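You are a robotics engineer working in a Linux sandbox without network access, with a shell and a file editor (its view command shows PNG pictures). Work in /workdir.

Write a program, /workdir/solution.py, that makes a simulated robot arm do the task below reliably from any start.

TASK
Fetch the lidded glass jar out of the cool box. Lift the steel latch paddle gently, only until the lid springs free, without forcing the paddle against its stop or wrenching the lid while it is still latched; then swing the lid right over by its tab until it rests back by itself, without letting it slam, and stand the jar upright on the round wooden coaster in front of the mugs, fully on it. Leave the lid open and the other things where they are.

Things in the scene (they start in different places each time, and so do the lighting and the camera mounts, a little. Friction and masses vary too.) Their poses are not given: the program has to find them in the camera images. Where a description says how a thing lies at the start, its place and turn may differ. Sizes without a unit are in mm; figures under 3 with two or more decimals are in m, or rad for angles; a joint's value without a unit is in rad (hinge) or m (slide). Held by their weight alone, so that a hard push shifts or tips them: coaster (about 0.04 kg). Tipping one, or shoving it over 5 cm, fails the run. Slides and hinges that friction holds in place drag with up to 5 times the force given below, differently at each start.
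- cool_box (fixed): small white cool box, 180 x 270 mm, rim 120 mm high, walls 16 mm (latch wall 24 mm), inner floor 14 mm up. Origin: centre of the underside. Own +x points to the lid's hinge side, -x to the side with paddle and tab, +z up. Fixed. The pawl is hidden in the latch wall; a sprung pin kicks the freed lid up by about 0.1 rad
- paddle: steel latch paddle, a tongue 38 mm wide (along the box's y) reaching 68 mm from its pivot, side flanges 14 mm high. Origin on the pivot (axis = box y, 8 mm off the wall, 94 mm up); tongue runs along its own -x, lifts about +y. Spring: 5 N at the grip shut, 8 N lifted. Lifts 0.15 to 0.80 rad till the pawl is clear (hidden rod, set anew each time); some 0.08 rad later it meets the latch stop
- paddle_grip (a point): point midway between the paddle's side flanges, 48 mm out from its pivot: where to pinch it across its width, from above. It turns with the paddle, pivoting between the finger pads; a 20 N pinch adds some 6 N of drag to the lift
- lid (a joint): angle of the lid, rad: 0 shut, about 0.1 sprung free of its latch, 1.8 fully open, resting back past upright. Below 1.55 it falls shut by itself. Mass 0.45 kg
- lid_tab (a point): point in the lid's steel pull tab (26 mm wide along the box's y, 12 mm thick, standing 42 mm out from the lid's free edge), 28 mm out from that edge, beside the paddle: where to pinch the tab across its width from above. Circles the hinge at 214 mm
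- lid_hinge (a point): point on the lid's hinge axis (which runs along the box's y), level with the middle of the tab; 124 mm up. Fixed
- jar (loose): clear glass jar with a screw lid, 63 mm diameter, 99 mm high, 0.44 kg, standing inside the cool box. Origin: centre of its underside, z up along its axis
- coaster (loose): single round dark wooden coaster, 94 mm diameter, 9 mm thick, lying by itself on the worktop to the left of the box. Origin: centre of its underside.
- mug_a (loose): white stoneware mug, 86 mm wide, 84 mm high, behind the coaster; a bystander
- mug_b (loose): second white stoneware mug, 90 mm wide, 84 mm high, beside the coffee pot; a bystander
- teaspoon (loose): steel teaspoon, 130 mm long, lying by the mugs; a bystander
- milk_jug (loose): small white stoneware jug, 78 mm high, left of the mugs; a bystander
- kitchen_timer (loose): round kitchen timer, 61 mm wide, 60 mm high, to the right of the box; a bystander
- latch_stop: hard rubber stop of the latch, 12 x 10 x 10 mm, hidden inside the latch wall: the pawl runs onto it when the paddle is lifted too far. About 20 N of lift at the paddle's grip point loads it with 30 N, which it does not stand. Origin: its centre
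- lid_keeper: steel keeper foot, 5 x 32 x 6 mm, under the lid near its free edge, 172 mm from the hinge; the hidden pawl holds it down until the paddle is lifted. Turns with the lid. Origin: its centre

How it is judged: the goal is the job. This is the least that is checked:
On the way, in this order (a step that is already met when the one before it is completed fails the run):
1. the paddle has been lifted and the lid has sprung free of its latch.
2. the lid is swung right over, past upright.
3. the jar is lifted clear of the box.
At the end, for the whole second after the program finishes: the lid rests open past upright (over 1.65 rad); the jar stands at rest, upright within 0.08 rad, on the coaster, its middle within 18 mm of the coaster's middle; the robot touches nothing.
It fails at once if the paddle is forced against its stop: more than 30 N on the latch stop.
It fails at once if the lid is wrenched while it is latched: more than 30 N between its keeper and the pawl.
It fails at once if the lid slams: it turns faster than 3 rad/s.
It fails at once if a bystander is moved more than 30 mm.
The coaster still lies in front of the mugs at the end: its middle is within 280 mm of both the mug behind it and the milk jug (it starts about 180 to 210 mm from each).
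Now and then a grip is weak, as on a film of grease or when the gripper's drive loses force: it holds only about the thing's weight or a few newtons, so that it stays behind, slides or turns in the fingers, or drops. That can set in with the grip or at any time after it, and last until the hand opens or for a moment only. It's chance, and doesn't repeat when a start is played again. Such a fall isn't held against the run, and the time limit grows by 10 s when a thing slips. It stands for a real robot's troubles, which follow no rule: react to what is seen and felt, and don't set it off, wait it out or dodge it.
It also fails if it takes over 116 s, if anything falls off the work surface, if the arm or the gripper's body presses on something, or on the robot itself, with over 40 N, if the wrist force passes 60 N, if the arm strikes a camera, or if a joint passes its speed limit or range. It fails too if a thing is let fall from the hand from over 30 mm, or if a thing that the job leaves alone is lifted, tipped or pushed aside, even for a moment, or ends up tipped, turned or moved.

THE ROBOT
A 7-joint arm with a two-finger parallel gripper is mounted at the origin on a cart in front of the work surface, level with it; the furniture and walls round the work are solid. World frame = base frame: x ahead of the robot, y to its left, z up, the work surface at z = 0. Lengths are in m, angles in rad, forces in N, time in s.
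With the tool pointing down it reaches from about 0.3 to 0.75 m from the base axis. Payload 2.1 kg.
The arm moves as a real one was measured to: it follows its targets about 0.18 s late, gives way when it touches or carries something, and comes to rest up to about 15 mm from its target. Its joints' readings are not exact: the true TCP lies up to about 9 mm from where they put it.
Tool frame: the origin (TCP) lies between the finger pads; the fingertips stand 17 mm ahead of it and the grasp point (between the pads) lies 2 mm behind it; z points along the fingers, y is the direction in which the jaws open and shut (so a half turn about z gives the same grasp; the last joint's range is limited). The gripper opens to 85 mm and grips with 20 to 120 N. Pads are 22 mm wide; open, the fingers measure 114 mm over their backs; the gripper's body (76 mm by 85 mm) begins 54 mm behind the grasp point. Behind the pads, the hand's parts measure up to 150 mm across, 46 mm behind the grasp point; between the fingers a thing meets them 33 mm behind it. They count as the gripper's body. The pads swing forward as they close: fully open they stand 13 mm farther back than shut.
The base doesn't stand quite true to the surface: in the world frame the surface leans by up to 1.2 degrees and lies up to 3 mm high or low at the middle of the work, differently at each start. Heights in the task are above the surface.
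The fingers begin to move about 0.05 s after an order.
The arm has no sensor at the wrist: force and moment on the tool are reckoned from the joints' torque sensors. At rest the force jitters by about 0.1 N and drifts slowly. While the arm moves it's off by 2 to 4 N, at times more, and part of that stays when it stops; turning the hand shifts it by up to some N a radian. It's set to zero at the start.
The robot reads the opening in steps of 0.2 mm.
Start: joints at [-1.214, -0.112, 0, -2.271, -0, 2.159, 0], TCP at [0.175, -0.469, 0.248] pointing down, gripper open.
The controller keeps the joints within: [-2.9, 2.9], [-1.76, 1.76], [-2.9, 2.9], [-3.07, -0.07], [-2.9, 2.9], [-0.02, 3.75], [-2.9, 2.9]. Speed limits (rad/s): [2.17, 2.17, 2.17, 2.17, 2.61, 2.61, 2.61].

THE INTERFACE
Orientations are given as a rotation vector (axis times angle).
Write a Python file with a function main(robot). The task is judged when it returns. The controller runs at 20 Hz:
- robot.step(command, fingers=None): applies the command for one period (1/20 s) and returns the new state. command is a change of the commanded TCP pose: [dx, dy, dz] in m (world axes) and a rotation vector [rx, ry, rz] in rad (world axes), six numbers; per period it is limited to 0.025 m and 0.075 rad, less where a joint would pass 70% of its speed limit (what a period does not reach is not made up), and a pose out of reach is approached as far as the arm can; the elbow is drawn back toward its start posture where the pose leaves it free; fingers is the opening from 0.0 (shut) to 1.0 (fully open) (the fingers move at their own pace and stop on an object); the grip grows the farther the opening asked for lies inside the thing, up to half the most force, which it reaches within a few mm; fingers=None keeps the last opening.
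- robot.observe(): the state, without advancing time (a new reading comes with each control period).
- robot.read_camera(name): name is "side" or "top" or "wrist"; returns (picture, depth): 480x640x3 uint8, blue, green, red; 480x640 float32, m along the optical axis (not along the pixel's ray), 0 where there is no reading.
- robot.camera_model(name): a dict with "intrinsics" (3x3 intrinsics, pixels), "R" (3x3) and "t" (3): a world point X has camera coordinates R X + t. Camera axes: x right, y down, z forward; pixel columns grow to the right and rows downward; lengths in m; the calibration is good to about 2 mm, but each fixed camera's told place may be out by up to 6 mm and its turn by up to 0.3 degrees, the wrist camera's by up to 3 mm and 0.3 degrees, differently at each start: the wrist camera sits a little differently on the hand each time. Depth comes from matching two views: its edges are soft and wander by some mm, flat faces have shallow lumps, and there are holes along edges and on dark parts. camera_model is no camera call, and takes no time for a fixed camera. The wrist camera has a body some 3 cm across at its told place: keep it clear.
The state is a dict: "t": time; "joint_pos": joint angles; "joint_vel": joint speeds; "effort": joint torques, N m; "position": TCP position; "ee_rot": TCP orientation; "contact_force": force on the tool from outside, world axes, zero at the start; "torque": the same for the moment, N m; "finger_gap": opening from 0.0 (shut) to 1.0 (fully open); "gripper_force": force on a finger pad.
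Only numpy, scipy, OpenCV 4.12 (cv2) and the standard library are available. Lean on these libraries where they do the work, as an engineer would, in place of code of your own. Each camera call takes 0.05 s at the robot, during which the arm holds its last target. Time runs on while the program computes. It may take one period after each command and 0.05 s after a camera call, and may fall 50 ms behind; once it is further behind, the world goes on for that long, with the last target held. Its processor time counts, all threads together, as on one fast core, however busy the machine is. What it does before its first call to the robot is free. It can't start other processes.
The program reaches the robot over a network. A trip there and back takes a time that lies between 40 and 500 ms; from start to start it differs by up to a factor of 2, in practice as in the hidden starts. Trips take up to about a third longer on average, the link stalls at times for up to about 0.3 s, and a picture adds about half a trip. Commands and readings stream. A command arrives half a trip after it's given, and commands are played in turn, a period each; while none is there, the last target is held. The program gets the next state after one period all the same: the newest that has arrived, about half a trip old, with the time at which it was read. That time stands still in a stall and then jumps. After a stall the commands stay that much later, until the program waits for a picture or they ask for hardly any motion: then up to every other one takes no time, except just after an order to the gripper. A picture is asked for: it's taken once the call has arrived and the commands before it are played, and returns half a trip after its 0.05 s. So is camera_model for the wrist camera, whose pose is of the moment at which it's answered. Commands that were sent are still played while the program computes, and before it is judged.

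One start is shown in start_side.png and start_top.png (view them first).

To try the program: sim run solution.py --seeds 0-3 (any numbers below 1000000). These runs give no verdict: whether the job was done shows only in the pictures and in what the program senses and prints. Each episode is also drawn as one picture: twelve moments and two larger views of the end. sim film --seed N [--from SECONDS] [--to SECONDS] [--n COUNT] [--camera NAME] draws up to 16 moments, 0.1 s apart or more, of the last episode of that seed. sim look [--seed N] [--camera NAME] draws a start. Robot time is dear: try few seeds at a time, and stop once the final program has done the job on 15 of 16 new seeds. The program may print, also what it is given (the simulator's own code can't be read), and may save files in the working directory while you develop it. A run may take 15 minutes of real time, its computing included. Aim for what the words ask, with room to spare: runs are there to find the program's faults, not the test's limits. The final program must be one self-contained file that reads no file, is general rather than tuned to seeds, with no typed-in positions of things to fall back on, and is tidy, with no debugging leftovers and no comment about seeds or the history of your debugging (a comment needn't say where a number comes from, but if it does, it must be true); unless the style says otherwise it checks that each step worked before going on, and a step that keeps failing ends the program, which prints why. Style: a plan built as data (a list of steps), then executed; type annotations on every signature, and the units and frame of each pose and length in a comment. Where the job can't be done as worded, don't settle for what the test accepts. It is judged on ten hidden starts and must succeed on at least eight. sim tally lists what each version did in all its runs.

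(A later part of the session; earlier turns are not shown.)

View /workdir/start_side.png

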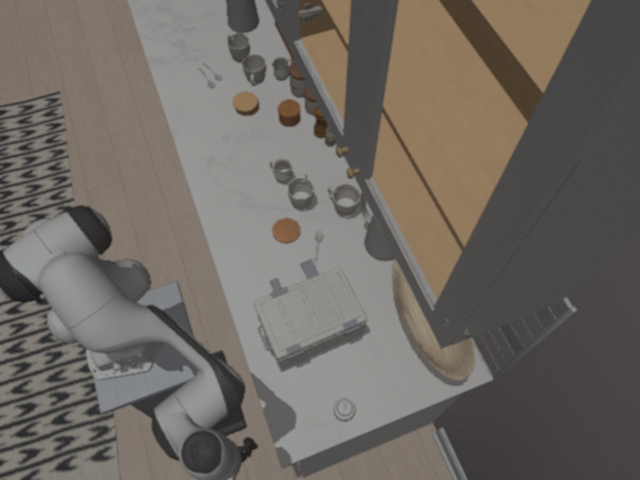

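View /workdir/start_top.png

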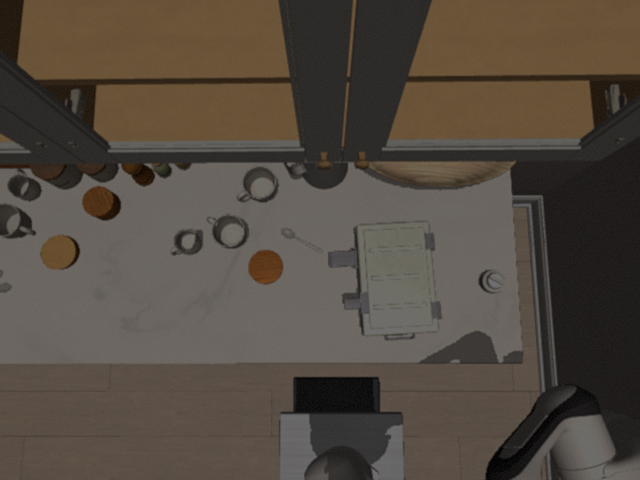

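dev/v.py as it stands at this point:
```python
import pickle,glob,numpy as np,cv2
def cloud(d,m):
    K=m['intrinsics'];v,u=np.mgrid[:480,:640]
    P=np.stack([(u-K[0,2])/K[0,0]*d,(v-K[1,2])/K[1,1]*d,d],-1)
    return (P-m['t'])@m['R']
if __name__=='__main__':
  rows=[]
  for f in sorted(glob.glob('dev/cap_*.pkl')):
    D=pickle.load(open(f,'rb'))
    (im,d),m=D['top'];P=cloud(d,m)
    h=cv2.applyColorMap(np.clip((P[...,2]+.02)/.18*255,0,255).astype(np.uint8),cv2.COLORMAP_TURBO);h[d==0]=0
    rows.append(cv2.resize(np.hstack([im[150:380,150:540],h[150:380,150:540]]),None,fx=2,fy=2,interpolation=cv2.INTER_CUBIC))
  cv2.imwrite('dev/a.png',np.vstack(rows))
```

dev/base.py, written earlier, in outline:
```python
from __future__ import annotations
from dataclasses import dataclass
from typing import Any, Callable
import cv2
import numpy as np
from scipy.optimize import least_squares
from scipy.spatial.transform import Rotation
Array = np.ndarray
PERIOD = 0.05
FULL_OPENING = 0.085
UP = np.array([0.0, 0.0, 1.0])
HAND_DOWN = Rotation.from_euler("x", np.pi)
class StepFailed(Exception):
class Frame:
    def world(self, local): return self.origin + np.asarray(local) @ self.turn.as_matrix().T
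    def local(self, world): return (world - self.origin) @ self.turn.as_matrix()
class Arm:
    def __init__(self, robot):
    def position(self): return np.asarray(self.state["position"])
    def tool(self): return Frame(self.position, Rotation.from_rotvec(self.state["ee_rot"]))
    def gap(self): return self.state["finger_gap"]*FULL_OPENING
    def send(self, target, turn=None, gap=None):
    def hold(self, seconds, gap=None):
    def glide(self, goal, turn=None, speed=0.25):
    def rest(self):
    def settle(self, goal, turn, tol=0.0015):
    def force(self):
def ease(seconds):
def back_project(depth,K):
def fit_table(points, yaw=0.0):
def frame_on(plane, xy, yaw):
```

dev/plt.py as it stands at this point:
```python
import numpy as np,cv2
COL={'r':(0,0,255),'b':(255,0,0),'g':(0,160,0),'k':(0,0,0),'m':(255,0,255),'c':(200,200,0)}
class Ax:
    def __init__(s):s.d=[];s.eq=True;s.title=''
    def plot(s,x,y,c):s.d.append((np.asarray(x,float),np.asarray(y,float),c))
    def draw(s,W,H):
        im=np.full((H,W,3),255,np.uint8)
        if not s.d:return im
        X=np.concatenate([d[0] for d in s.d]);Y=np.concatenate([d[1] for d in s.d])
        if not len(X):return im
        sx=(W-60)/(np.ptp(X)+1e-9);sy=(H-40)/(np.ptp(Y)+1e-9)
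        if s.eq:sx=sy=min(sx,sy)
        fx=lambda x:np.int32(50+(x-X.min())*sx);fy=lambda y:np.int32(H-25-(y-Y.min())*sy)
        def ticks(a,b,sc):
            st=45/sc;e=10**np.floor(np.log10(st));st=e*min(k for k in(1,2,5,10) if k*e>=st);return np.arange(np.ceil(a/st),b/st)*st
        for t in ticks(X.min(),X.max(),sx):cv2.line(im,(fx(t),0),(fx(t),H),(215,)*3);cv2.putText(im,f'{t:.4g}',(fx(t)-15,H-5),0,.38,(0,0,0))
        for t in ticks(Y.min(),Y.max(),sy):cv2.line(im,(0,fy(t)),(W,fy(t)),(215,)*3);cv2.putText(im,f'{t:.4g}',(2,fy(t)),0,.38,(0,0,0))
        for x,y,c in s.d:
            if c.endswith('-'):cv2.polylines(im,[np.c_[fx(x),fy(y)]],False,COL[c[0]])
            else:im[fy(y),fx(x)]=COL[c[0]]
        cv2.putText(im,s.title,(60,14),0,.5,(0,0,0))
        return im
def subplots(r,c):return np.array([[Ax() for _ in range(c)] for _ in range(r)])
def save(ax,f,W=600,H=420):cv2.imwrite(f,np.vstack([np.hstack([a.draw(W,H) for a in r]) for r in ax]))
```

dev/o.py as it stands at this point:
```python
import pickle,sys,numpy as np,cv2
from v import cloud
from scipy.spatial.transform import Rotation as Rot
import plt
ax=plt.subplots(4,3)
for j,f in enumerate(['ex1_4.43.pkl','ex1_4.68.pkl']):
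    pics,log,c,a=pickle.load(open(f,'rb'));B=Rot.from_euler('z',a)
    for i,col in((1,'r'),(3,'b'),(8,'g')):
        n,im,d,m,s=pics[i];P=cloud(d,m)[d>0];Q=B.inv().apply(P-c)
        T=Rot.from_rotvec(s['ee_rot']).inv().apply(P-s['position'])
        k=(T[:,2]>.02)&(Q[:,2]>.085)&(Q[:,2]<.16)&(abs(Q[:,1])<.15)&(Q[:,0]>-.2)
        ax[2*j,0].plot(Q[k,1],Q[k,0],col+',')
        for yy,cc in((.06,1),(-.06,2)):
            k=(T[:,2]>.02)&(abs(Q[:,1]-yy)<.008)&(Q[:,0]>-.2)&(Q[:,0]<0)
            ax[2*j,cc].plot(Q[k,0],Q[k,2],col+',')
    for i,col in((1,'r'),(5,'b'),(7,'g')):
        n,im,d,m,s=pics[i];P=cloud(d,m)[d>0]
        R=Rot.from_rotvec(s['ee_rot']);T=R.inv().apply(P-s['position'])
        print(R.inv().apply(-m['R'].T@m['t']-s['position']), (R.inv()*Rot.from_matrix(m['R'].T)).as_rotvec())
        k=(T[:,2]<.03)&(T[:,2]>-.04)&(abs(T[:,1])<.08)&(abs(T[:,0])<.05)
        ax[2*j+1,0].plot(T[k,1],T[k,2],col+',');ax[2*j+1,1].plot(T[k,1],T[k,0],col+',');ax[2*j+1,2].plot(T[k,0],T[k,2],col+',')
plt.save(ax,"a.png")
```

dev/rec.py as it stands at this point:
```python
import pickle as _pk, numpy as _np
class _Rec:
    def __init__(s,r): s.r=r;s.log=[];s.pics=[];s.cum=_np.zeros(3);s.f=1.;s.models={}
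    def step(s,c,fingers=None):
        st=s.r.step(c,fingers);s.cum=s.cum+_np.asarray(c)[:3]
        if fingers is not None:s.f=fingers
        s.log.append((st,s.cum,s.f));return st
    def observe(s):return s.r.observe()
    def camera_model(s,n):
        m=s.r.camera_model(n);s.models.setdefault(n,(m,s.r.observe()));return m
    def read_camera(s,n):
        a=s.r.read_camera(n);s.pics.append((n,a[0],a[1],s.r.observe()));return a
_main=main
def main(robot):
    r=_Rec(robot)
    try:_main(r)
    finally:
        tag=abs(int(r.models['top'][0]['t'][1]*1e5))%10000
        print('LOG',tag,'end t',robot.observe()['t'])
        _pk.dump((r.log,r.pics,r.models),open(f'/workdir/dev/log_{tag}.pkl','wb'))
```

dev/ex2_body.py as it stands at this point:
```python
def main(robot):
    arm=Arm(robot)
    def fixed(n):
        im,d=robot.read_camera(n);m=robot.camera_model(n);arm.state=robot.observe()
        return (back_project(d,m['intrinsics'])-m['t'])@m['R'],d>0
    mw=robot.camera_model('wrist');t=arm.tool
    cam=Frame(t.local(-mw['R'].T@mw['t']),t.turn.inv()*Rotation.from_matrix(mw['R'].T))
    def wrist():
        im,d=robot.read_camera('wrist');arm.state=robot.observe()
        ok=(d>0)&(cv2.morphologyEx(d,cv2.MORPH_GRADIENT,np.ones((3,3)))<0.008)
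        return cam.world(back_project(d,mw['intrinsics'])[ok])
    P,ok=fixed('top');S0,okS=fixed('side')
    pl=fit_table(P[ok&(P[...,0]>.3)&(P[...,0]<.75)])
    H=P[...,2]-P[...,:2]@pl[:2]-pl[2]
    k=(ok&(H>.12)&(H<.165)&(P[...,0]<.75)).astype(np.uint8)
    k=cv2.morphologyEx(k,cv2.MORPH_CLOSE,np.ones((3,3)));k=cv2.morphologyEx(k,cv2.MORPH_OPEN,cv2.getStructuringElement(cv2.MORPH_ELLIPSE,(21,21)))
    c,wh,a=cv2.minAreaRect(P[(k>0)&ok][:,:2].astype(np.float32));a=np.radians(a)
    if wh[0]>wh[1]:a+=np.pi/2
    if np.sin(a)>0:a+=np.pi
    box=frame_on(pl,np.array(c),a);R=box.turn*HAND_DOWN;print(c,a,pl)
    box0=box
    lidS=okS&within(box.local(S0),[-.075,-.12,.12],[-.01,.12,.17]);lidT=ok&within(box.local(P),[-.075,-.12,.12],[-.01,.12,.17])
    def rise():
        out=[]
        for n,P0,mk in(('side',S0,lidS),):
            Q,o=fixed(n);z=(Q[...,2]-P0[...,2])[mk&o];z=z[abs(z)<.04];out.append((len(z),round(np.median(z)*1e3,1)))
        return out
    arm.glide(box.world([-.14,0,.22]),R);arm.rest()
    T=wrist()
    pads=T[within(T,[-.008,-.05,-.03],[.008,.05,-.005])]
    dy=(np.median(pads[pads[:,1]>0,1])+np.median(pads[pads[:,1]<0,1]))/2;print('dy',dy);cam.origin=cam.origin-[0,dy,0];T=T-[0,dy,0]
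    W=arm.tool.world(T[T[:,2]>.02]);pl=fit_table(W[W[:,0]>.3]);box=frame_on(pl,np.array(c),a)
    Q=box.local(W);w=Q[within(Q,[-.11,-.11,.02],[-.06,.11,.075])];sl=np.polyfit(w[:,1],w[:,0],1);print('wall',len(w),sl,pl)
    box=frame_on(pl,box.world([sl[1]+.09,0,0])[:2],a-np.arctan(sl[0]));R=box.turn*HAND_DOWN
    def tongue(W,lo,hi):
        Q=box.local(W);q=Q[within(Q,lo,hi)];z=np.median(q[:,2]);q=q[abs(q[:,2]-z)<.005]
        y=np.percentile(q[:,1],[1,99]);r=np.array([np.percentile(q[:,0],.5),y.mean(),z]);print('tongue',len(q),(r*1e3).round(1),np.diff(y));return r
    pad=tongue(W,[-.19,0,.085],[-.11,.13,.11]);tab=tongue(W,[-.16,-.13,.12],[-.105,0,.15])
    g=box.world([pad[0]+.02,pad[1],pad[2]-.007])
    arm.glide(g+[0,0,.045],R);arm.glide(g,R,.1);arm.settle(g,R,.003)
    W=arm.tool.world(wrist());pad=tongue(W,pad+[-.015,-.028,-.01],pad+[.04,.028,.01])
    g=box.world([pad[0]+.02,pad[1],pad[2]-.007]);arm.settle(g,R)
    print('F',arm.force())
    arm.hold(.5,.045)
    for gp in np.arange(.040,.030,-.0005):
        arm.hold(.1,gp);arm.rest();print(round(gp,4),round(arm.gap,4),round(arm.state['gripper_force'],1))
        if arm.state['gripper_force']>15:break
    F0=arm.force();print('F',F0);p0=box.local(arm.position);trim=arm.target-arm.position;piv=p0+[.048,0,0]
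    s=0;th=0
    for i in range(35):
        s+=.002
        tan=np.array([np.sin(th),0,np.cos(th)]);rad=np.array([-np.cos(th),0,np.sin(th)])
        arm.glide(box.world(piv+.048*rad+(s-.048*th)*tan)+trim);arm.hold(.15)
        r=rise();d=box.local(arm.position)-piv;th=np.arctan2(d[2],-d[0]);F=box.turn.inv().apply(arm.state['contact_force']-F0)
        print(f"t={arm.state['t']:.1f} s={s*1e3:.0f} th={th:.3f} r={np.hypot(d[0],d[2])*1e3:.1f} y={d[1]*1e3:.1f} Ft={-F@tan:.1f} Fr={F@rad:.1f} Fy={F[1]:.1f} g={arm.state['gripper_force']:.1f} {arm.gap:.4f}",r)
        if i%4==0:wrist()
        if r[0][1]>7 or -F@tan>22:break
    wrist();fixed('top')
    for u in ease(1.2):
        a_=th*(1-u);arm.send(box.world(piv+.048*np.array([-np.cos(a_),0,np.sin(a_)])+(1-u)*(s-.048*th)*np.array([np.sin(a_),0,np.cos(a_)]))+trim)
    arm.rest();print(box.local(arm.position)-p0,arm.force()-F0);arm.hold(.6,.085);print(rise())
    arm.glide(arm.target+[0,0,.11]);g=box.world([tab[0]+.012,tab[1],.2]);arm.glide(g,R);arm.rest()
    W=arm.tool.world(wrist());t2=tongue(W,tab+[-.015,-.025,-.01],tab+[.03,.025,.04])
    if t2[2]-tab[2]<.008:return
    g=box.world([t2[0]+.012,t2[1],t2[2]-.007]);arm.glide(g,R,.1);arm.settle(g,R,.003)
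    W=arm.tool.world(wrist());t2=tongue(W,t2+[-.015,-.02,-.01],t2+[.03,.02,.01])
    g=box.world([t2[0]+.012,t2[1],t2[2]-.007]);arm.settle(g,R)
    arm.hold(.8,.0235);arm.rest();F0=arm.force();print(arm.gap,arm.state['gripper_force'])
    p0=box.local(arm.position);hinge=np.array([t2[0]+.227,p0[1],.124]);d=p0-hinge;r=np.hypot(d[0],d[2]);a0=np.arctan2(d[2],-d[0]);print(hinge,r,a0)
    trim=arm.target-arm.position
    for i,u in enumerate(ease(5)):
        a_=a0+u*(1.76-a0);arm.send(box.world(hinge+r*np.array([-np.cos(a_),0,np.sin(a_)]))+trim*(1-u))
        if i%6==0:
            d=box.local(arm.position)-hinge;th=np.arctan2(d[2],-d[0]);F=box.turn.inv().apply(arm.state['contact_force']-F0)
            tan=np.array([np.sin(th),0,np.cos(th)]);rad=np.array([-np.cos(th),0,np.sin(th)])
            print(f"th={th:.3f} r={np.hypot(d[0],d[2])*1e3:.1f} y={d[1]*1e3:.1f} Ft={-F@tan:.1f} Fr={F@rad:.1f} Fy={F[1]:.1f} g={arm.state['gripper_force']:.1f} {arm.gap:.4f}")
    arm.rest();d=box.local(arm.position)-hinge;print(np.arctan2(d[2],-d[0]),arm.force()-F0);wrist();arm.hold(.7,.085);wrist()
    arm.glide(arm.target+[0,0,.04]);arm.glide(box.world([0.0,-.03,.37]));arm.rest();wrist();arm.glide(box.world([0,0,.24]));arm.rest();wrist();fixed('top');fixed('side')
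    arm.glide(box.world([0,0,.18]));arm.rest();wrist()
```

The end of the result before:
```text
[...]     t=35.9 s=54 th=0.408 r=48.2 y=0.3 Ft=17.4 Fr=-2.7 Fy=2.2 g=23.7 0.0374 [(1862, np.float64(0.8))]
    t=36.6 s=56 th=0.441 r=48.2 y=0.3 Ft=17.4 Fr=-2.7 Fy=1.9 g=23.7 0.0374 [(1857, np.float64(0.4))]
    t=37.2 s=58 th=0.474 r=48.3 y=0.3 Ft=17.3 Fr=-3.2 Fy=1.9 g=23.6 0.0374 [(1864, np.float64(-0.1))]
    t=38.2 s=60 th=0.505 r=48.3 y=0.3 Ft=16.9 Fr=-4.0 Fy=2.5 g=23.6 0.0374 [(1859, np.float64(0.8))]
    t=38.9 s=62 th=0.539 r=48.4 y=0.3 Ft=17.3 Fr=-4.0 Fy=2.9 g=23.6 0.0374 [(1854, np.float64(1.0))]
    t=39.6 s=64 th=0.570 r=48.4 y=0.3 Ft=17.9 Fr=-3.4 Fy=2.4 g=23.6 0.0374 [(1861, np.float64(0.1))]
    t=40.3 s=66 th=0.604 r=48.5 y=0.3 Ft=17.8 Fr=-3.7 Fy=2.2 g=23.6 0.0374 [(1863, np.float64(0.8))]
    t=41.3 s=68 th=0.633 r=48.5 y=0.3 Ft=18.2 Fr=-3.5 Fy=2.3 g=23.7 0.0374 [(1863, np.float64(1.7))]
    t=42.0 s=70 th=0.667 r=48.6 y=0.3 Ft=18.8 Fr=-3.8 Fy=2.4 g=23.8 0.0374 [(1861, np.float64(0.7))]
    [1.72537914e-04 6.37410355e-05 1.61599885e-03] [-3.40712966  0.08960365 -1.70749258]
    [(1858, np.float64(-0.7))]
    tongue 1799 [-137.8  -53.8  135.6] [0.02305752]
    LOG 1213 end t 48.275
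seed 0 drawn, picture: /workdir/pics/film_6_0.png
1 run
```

```bash
cd /workdir; rm -f dev/log_*; cat > dev/n.py <<'E'
import pickle,numpy as np
from v import cloud
from base import *
for f in ['ex1_4.43.pkl','ex1_4.68.pkl']:
    pics,log,c,a=pickle.load(open(f,'rb'))
    for n,im,d,m,s in pics:
        P=cloud(d,m)[d>0];print(n,fit_table(P[(P[:,0]>.32)&(P[:,0]<.75)&(abs(P[:,1])<.4)]).round(4))
E
(cd dev; python3 n.py)
python3 - <<'E'
import re
s=open('/workdir/dev/rec.py').read()
s=s.replace("s.pics.append((n,a[0],a[1],s.r.observe()))","s.pics.append((n,a[0],a[1],s.r.observe()))")
s=s.replace("_pk.dump((r.log,r.pics,r.models),open(f'/workdir/dev/log_{tag}.pkl','wb'))","""import os;d=f'/workdir/dev/log_{tag}';os.makedirs(d,exist_ok=True)
        for f in os.listdir(d):os.remove(d+'/'+f)
        _pk.dump((r.log,r.models),open(d+'/log.pkl','wb'))
        for i,(n,im,dp,st) in enumerate(r.pics):
            if n!='side' or i<3 or r.pics[i-1][0]!='side' or i+1==len(r.pics) or r.pics[i+1][0]!='side':
                _pk.dump((n,cv2.imencode('.jpg',im)[1],(dp*1e4).clip(0,65535).astype('uint16'),st),open(d+f'/{i:03d}_{n}.pkl','wb'))""")
open('/workdir/dev/rec.py','w').write(s)
s=open('/workdir/dev/ex2_body.py').read()
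s=s.replace("s=0;th=0","s=.010;th=0").replace("s+=.002","s+=.004").replace("np.arange(.040,.030,-.0005)","np.arange(.037,.030,-.0005)").replace("-F@tan>22","-F@tan>24")
open('/workdir/dev/ex2_body.py','w').write(s)
E
cat dev/base.py dev/ex2_body.py dev/rec.py > dev/ex2.py; sim run dev/ex2.py --seeds 0
```

```text
top [ 0.0009  0.0119 -0.0004]
wrist [ 0.0001 -0.0171  0.0039]
wrist [ 0.0031 -0.0146  0.0038]
wrist [ 0.0041 -0.0135  0.0039]
wrist [ 0.004  -0.0126  0.004 ]
wrist [ 0.0039 -0.0123  0.0041]
wrist [ 0.004  -0.012   0.0041]
wrist [ 0.0039 -0.0118  0.0041]
wrist [ 0.003  -0.0124  0.0041]
wrist [ 0.0102 -0.0108  0.004 ]
top [-0.0166  0.0048  0.0016]
wrist [-0.0104 -0.0293  0.0121]
wrist [-0.0057 -0.026   0.0112]
wrist [-0.0043 -0.0242  0.0106]
wrist [-0.0044 -0.0234  0.0106]
wrist [-0.0045 -0.023   0.0106]
wrist [-0.0045 -0.0228  0.0106]
wrist [-0.0045 -0.0226  0.0106]
wrist [-0.0056 -0.0241  0.0111]
wrist [ 0.0011 -0.0207  0.0114]
seed 0: ran (55.33 s, 0.23 s of it while the program computed)
  peaks (forces smoothed over 0.04 s; joint_speed as a share of its limit): {'wrist_N': 16.5, 'joint_speed': 0.47}
  printed:
    (0.4961937665939331, -0.18328525125980377) 4.399820687460924 [-0.00099986  0.01108169  0.00059317]
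    dy -0.0011022818627306231
    wall 2714 [-0.01045538 -0.07968511] [ 0.00264968 -0.01579469  0.00385868]
    tongue 3163 [-165.7   62.    98.5] [0.03361134]
    tongue 1533 [-136.2  -52.7  135.2] [0.02269183]
      settle t=8.5 n=1 [-0.6 -1.3  1. ] 0.011
    tongue 9235 [-171.4   61.6   99.3] [0.03543736]
      settle t=10.2 n=1 [-0.1  0.6  0.8] 0.004
    F [ 2.79010852 -2.47578385  0.51395479]
    0.037 0.0374 22.8
    F [ 0.25829407 -2.13474634  2.59814102]
    t=12.4 s=14 th=0.006 r=48.0 y=0.1 Ft=7.4 Fr=0.2 Fy=2.2 g=22.8 0.0374 [(1863, np.float64(0.7))]
    t=13.4 s=18 th=0.009 r=48.0 y=0.1 Ft=10.2 Fr=0.2 Fy=3.0 g=22.9 0.0374 [(1863, np.float64(0.7))]
    t=14.2 s=22 th=0.017 r=48.0 y=0.2 Ft=12.6 Fr=0.4 Fy=3.4 g=23.0 0.0374 [(1860, np.float64(0.5))]
    t=14.9 s=26 th=0.032 r=48.0 y=0.2 Ft=13.9 Fr=0.2 Fy=3.3 g=23.3 0.0374 [(1864, np.float64(0.8))]
    t=15.6 s=30 th=0.057 r=48.0 y=0.3 Ft=15.2 Fr=-0.2 Fy=3.2 g=23.9 0.0374 [(1861, np.float64(-0.0))]
    t=16.7 s=34 th=0.094 r=48.0 y=0.3 Ft=17.0 Fr=0.2 Fy=4.0 g=24.5 0.0374 [(1861, np.float64(-0.7))]
    t=17.5 s=38 th=0.143 r=48.1 y=0.3 Ft=17.9 Fr=-0.7 Fy=4.4 g=24.9 0.0374 [(1860, np.float64(-0.4))]
    t=18.1 s=42 th=0.204 r=48.1 y=0.3 Ft=18.0 Fr=-0.5 Fy=5.3 g=25.1 0.0374 [(1862, np.float64(0.9))]
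    t=18.9 s=46 th=0.274 r=48.1 y=0.3 Ft=19.0 Fr=-1.2 Fy=4.9 g=25.0 0.0374 [(1862, np.float64(-0.5))]
    t=20.0 s=50 th=0.337 r=48.2 y=0.3 Ft=18.8 Fr=-1.5 Fy=4.7 g=24.8 0.0374 [(1865, np.float64(0.2))]
    t=20.7 s=54 th=0.405 r=48.2 y=0.3 Ft=19.2 Fr=-1.0 Fy=5.0 g=24.4 0.0374 [(1860, np.float64(0.1))]
    t=21.4 s=58 th=0.487 r=48.3 y=0.3 Ft=18.5 Fr=-0.8 Fy=4.0 g=24.3 0.0374 [(1864, np.float64(0.5))]
    t=22.1 s=62 th=0.537 r=48.3 y=0.3 Ft=19.3 Fr=-1.5 Fy=3.4 g=24.1 0.0374 [(1861, np.float64(0.2))]
    t=23.3 s=66 th=0.621 r=48.5 y=0.3 Ft=19.1 Fr=-2.1 Fy=2.4 g=24.3 0.0374 [(1856, np.float64(0.1))]
    t=24.0 s=70 th=0.661 r=48.5 y=0.3 Ft=19.9 Fr=-3.1 Fy=2.3 g=24.2 0.0374 [(1861, np.float64(-0.1))]
    t=24.9 s=74 th=0.741 r=48.6 y=0.3 Ft=19.6 Fr=-3.3 Fy=0.9 g=24.6 0.0374 [(1861, np.float64(0.1))]
    t=25.6 s=78 th=0.785 r=48.7 y=0.3 Ft=19.9 Fr=-3.4 Fy=1.0 g=24.6 0.0374 [(1862, np.float64(2.8))]
    t=26.8 s=82 th=0.863 r=48.8 y=0.3 Ft=19.9 Fr=-4.5 Fy=0.6 g=25.1 0.0374 [(1856, np.float64(11.1))]
    [ 5.57875238e-04 -2.78453278e-05  2.28639545e-03] [-0.96424225 -0.80419902 -0.67987181]
    [(1856, np.float64(9.9))]
    tongue 2058 [-137.1  -53.8  152. ] [0.02320834]
      settle t=36.0 n=2 [ 1.3  0.  -2.1] 0.002
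    tongue 4463 [-139.9  -54.1  151.9] [0.02376917]
      settle t=38.7 n=3 [-0.1 -0.8  0.2] 0.005
    0.024843091334894613 59.20706033706665
    [ 0.08713338 -0.05436693  0.124     ] 0.21567125832563902 0.09762468494488706
    th=0.098 r=215.7 y=0.0 Ft=-0.1 Fr=0.1 Fy=0.2 g=59.2 0.0248
    th=0.098 r=215.7 y=0.0 Ft=-0.1 Fr=0.0 Fy=0.1 g=59.2 0.0248
    th=0.100 r=215.7 y=0.1 Ft=0.5 Fr=-0.8 Fy=-0.4 g=59.2 0.0248
    th=0.116 r=215.6 y=0.1 Ft=3.2 Fr=-0.4 Fy=0.2 g=58.9 0.0248
    th=0.148 r=215.2 y=-0.0 Ft=7.4 Fr=-0.1 Fy=4.4 g=59.2 0.0248
    th=0.222 r=214.6 y=0.0 Ft=8.7 Fr=-0.9 Fy=3.5 g=59.3 0.0248
    th=0.340 r=213.5 y=-0.0 Ft=7.9 Fr=-2.4 Fy=4.0 g=60.1 0.0248
    th=0.461 r=212.4 y=-0.1 Ft=8.4 Fr=-3.7 Fy=3.2 g=60.6 0.0248
    th=0.596 r=211.4 y=-0.3 Ft=6.8 Fr=-2.8 Fy=2.2 g=61.3 0.0248
    th=0.750 r=210.5 y=-0.7 Ft=8.2 Fr=-2.2 Fy=1.8 g=62.2 0.0248
    th=0.900 r=209.8 y=-1.2 Ft=8.4 Fr=-2.0 Fy=0.4 g=63.2 0.0248
    th=1.052 r=209.4 y=-1.8 Ft=8.7 Fr=-1.4 Fy=-0.9 g=64.4 0.0248
    th=1.194 r=209.3 y=-2.5 Ft=7.8 Fr=-0.7 Fy=-1.7 g=65.1 0.0248
    th=1.299 r=209.4 y=-3.1 Ft=6.0 Fr=-1.0 Fy=0.4 g=65.4 0.0248
    th=1.409 r=209.6 y=-3.8 Ft=7.7 Fr=-2.5 Fy=0.7 g=65.9 0.0248
    th=1.510 r=209.9 y=-4.3 Ft=7.6 Fr=0.1 Fy=-0.0 g=66.6 0.0248
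    th=1.582 r=210.2 y=-4.7 Ft=7.3 Fr=-0.7 Fy=1.2 g=67.1 0.0248
    1.6703149458025006 [2.12602321 5.91934582 0.40099829]
    LOG 1213 end t 53.8083
seed 0 drawn, picture: /workdir/pics/film_7_0.png
1 run
```

```bash
cd /workdir/dev; cat > l.py <<'E'
import pickle,glob,sys,numpy as np,cv2
from scipy.spatial.transform import Rotation as Rot
from v import cloud
def load(tag):
    log,models=pickle.load(open(f'/workdir/dev/log_{tag}/log.pkl','rb'));pics={}
    m0,s0=models['wrist'];R0=Rot.from_rotvec(s0['ee_rot']).as_matrix()
    for f in sorted(glob.glob(f'/workdir/dev/log_{tag}/[0-9]*.pkl')):
        n,j,d,s=pickle.load(open(f,'rb'));m=models[n][0]
        if n=='wrist':
            R=Rot.from_rotvec(s['ee_rot']).as_matrix();Rc=m0['R']@R0@R.T;c=s['position']+R@R0.T@(-m0['R'].T@m0['t']-s0['position']);m=dict(intrinsics=m0['intrinsics'],R=Rc,t=-Rc@c)
        pics[int(f.split('/')[-1][:3])]=(n,cv2.imdecode(j,1),d.astype('float32')/1e4,m,s)
    return log,pics
if __name__=='__main__':
    log,pics=load(sys.argv[1]);print([(k,v[0],round(v[4]['t'],1)) for k,v in pics.items()]);rows=[];ks=list(pics)
    for i in map(int,sys.argv[2:]):
        n,im,d,m,s=pics[ks[i] if i<0 else i];P=cloud(d,m)
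        h=cv2.applyColorMap(np.clip((P[...,2]+.02)/.22*255,0,255).astype(np.uint8),cv2.COLORMAP_TURBO);h[d==0]=0
        rows.append(np.hstack([im,h]))
    if rows:cv2.imwrite('/workdir/dev/a.png',np.vstack(rows))
E
python3 l.py 1213 -7 -6 -5 -4 -3 -1
```

View /workdir/dev/a.png

View /workdir/pics/film_7_0.png

```text
[(0, 'top', 0.5), (1, 'side', 0.9), (2, 'wrist', 5.1), (3, 'wrist', 8.9), (4, 'side', 12.4), (5, 'wrist', 12.7), (6, 'side', 13.4), (9, 'side', 15.6), (10, 'wrist', 16.0), (11, 'side', 16.7), (14, 'side', 18.9), (15, 'wrist', 19.3), (16, 'side', 20.0), (19, 'side', 22.1), (20, 'wrist', 22.6), (21, 'side', 23.3), (24, 'side', 25.6), (25, 'wrist', 26.1), (26, 'side', 26.8), (27, 'wrist', 27.2), (28, 'top', 27.6), (29, 'side', 30.8), (30, 'wrist', 33.6), (31, 'wrist', 36.4), (32, 'wrist', 46.4), (33, 'wrist', 47.5), (34, 'wrist', 49.6), (35, 'wrist', 51.4), (36, 'top', 51.9), (37, 'side', 52.2), (38, 'wrist', 53.8)]
```

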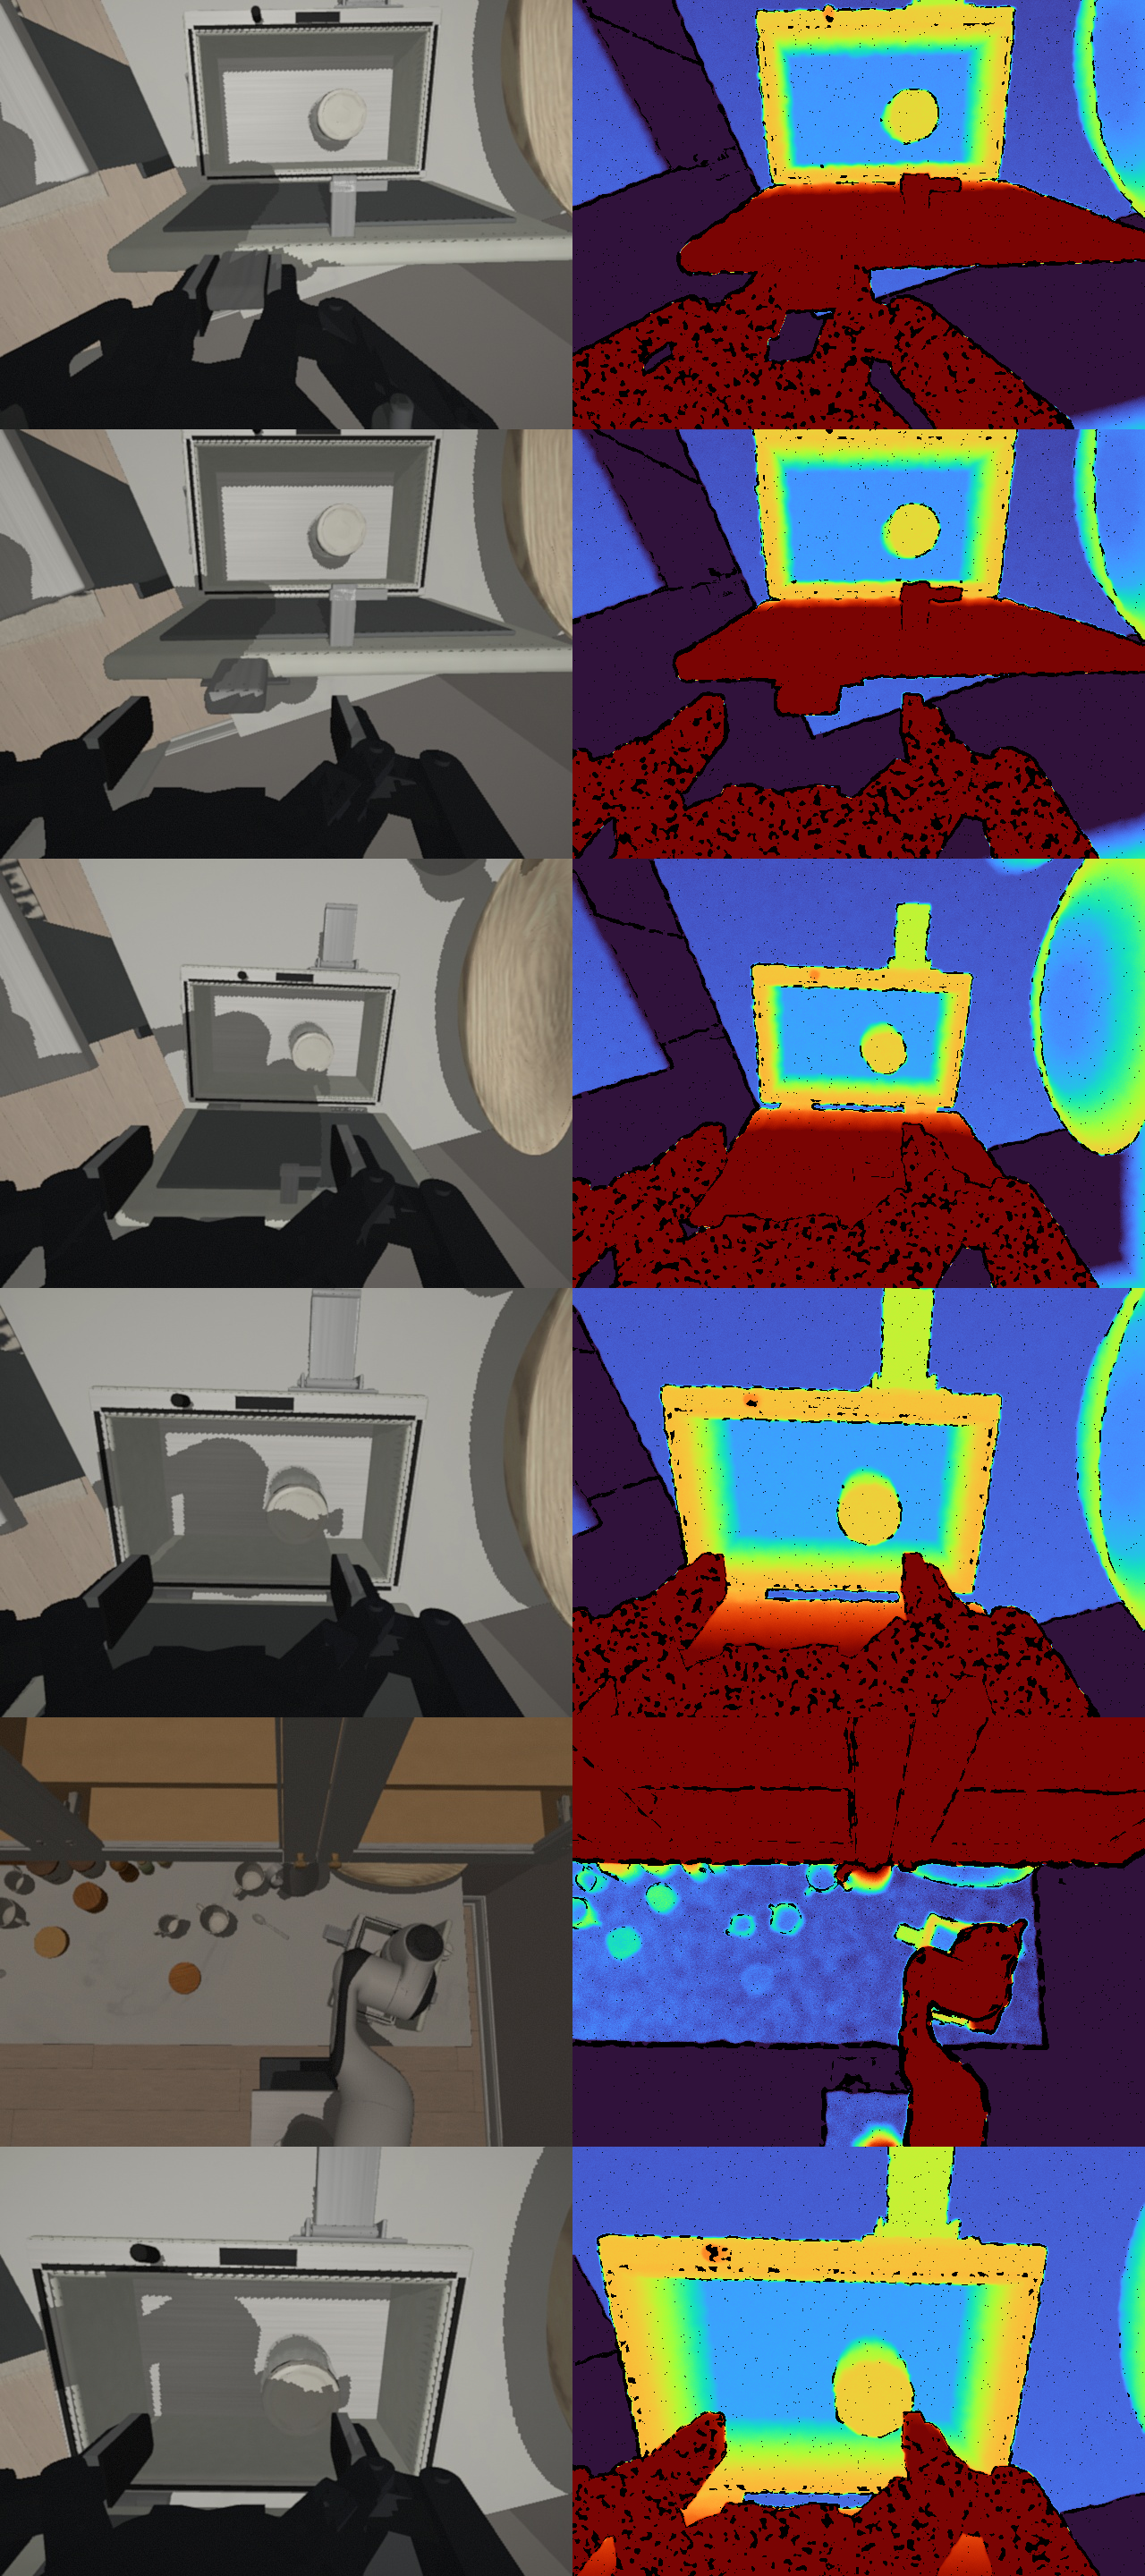

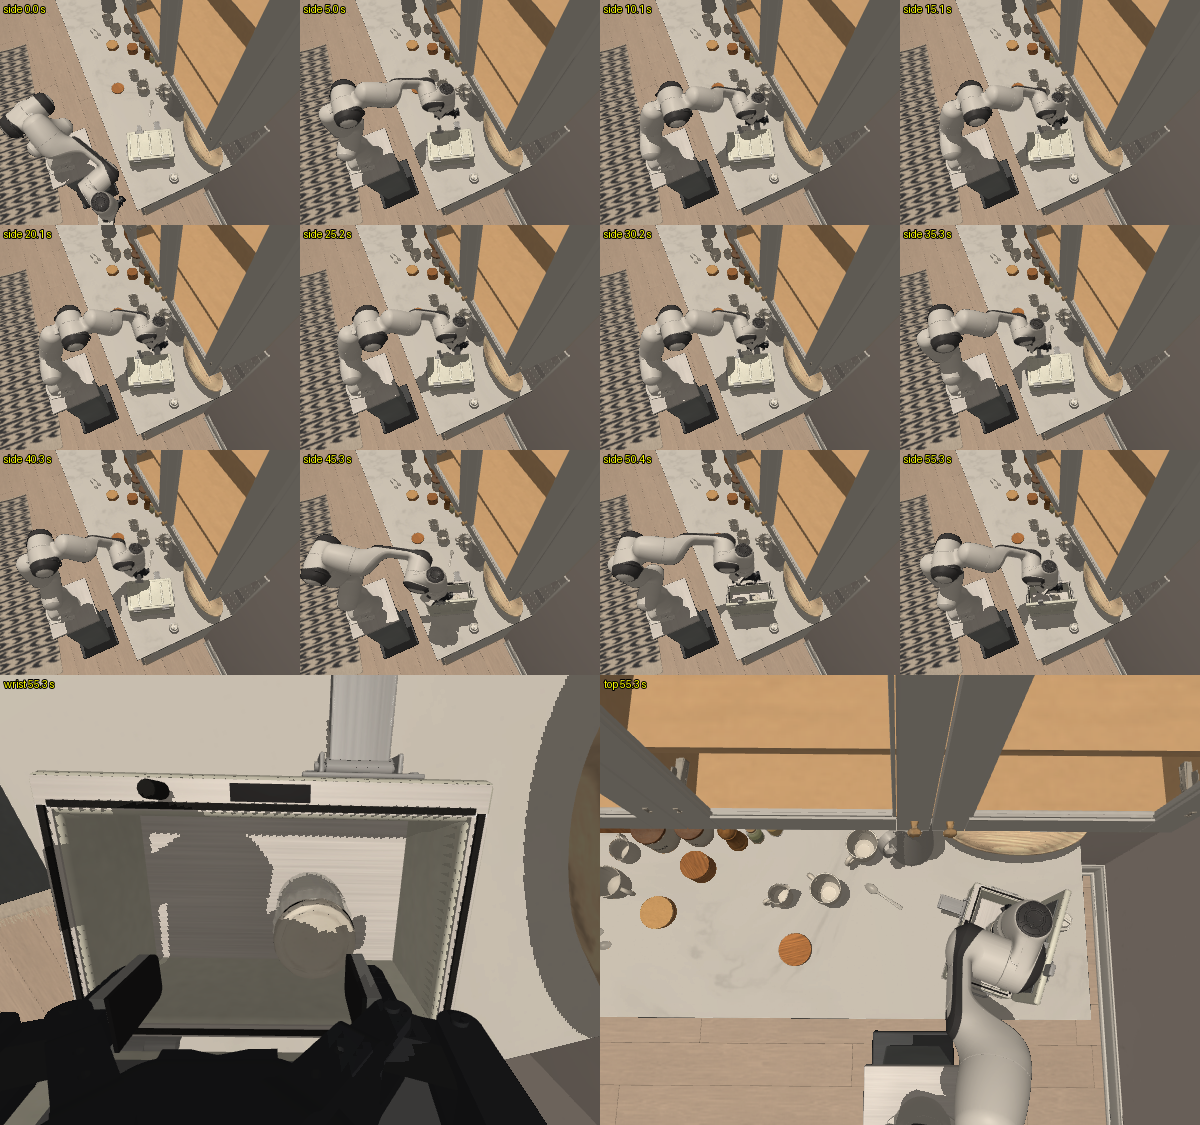

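```bash
cd /workdir/dev; cat > o2.py <<'E'
from l import *
from base import *
import plt
log,pics=load(1213)
box=frame_on(np.array([0.00264968,-0.01579469,0.00385868]),np.array([0.4961937665939331,-0.18328525125980377]),4.39982+.0105);box.origin=box.world([.0103,0,0])
ax=plt.subplots(2,2)
for i,c in zip((3,10,15,20,25,27),'rgbkmc'):
    n,im,d,m,s=pics[i];ok=(d>0)&(cv2.morphologyEx(d,cv2.MORPH_GRADIENT,np.ones((3,3)))<0.008);Q=box.local(cloud(d,m)[ok])
    q=Q[within(Q,[-.2,.052,.08],[-.08,.07,.16])];ax[0,0].plot(q[:,0],q[:,2],c);p=box.local(s['position']);ax[0,0].plot([p[0]-.002,p[0]+.002],[p[2],p[2]],c+'-')
    q=q[q[:,0]<-.11];print(i,np.arctan(-np.polyfit(q[:,0],q[:,2],1)[0]),p)
for i,c in zip((31,32,33,34,35),'rgbkm'):
    n,im,d,m,s=pics[i];ok=(d>0)&(cv2.morphologyEx(d,cv2.MORPH_GRADIENT,np.ones((3,3)))<0.008);Q=box.local(cloud(d,m)[ok])
    q=Q[within(Q,[-.2,-.062,-.08],[.2,-.048,.36])];ax[0,1].plot(q[:,0],q[:,2],c);p=box.local(s['position']);ax[0,1].plot([p[0]-.005,p[0]+.005],[p[2],p[2]],c+'-')
    q=Q[within(Q,[-.2,-.02,-.08],[.2,.06,.36])];ax[1,0].plot(q[:,0],q[:,2],c)
    if i>33:q=Q[within(Q,[-.2,-.2,.105],[.2,.2,.13])];ax[1,1].plot(q[:,1],q[:,0],c)
plt.save(ax,'a.png',900,800)
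E
python3 o2.py
```

View /workdir/dev/a.png

```text
3 0.3905917396037198 [-0.14348529  0.06191177  0.09236557]
10 0.4303668476520797 [-0.15131029  0.06216971  0.09584906]
15 0.26214375117630445 [-0.14970785  0.06219167  0.10614342]
20 0.4959156276914178 [-0.14486874  0.06219745  0.11790099]
25 0.6887040240192602 [-0.13781569  0.06217004  0.12747854]
27 0.7472844959266135 [-0.13510616  0.06216066  0.13020435]
```

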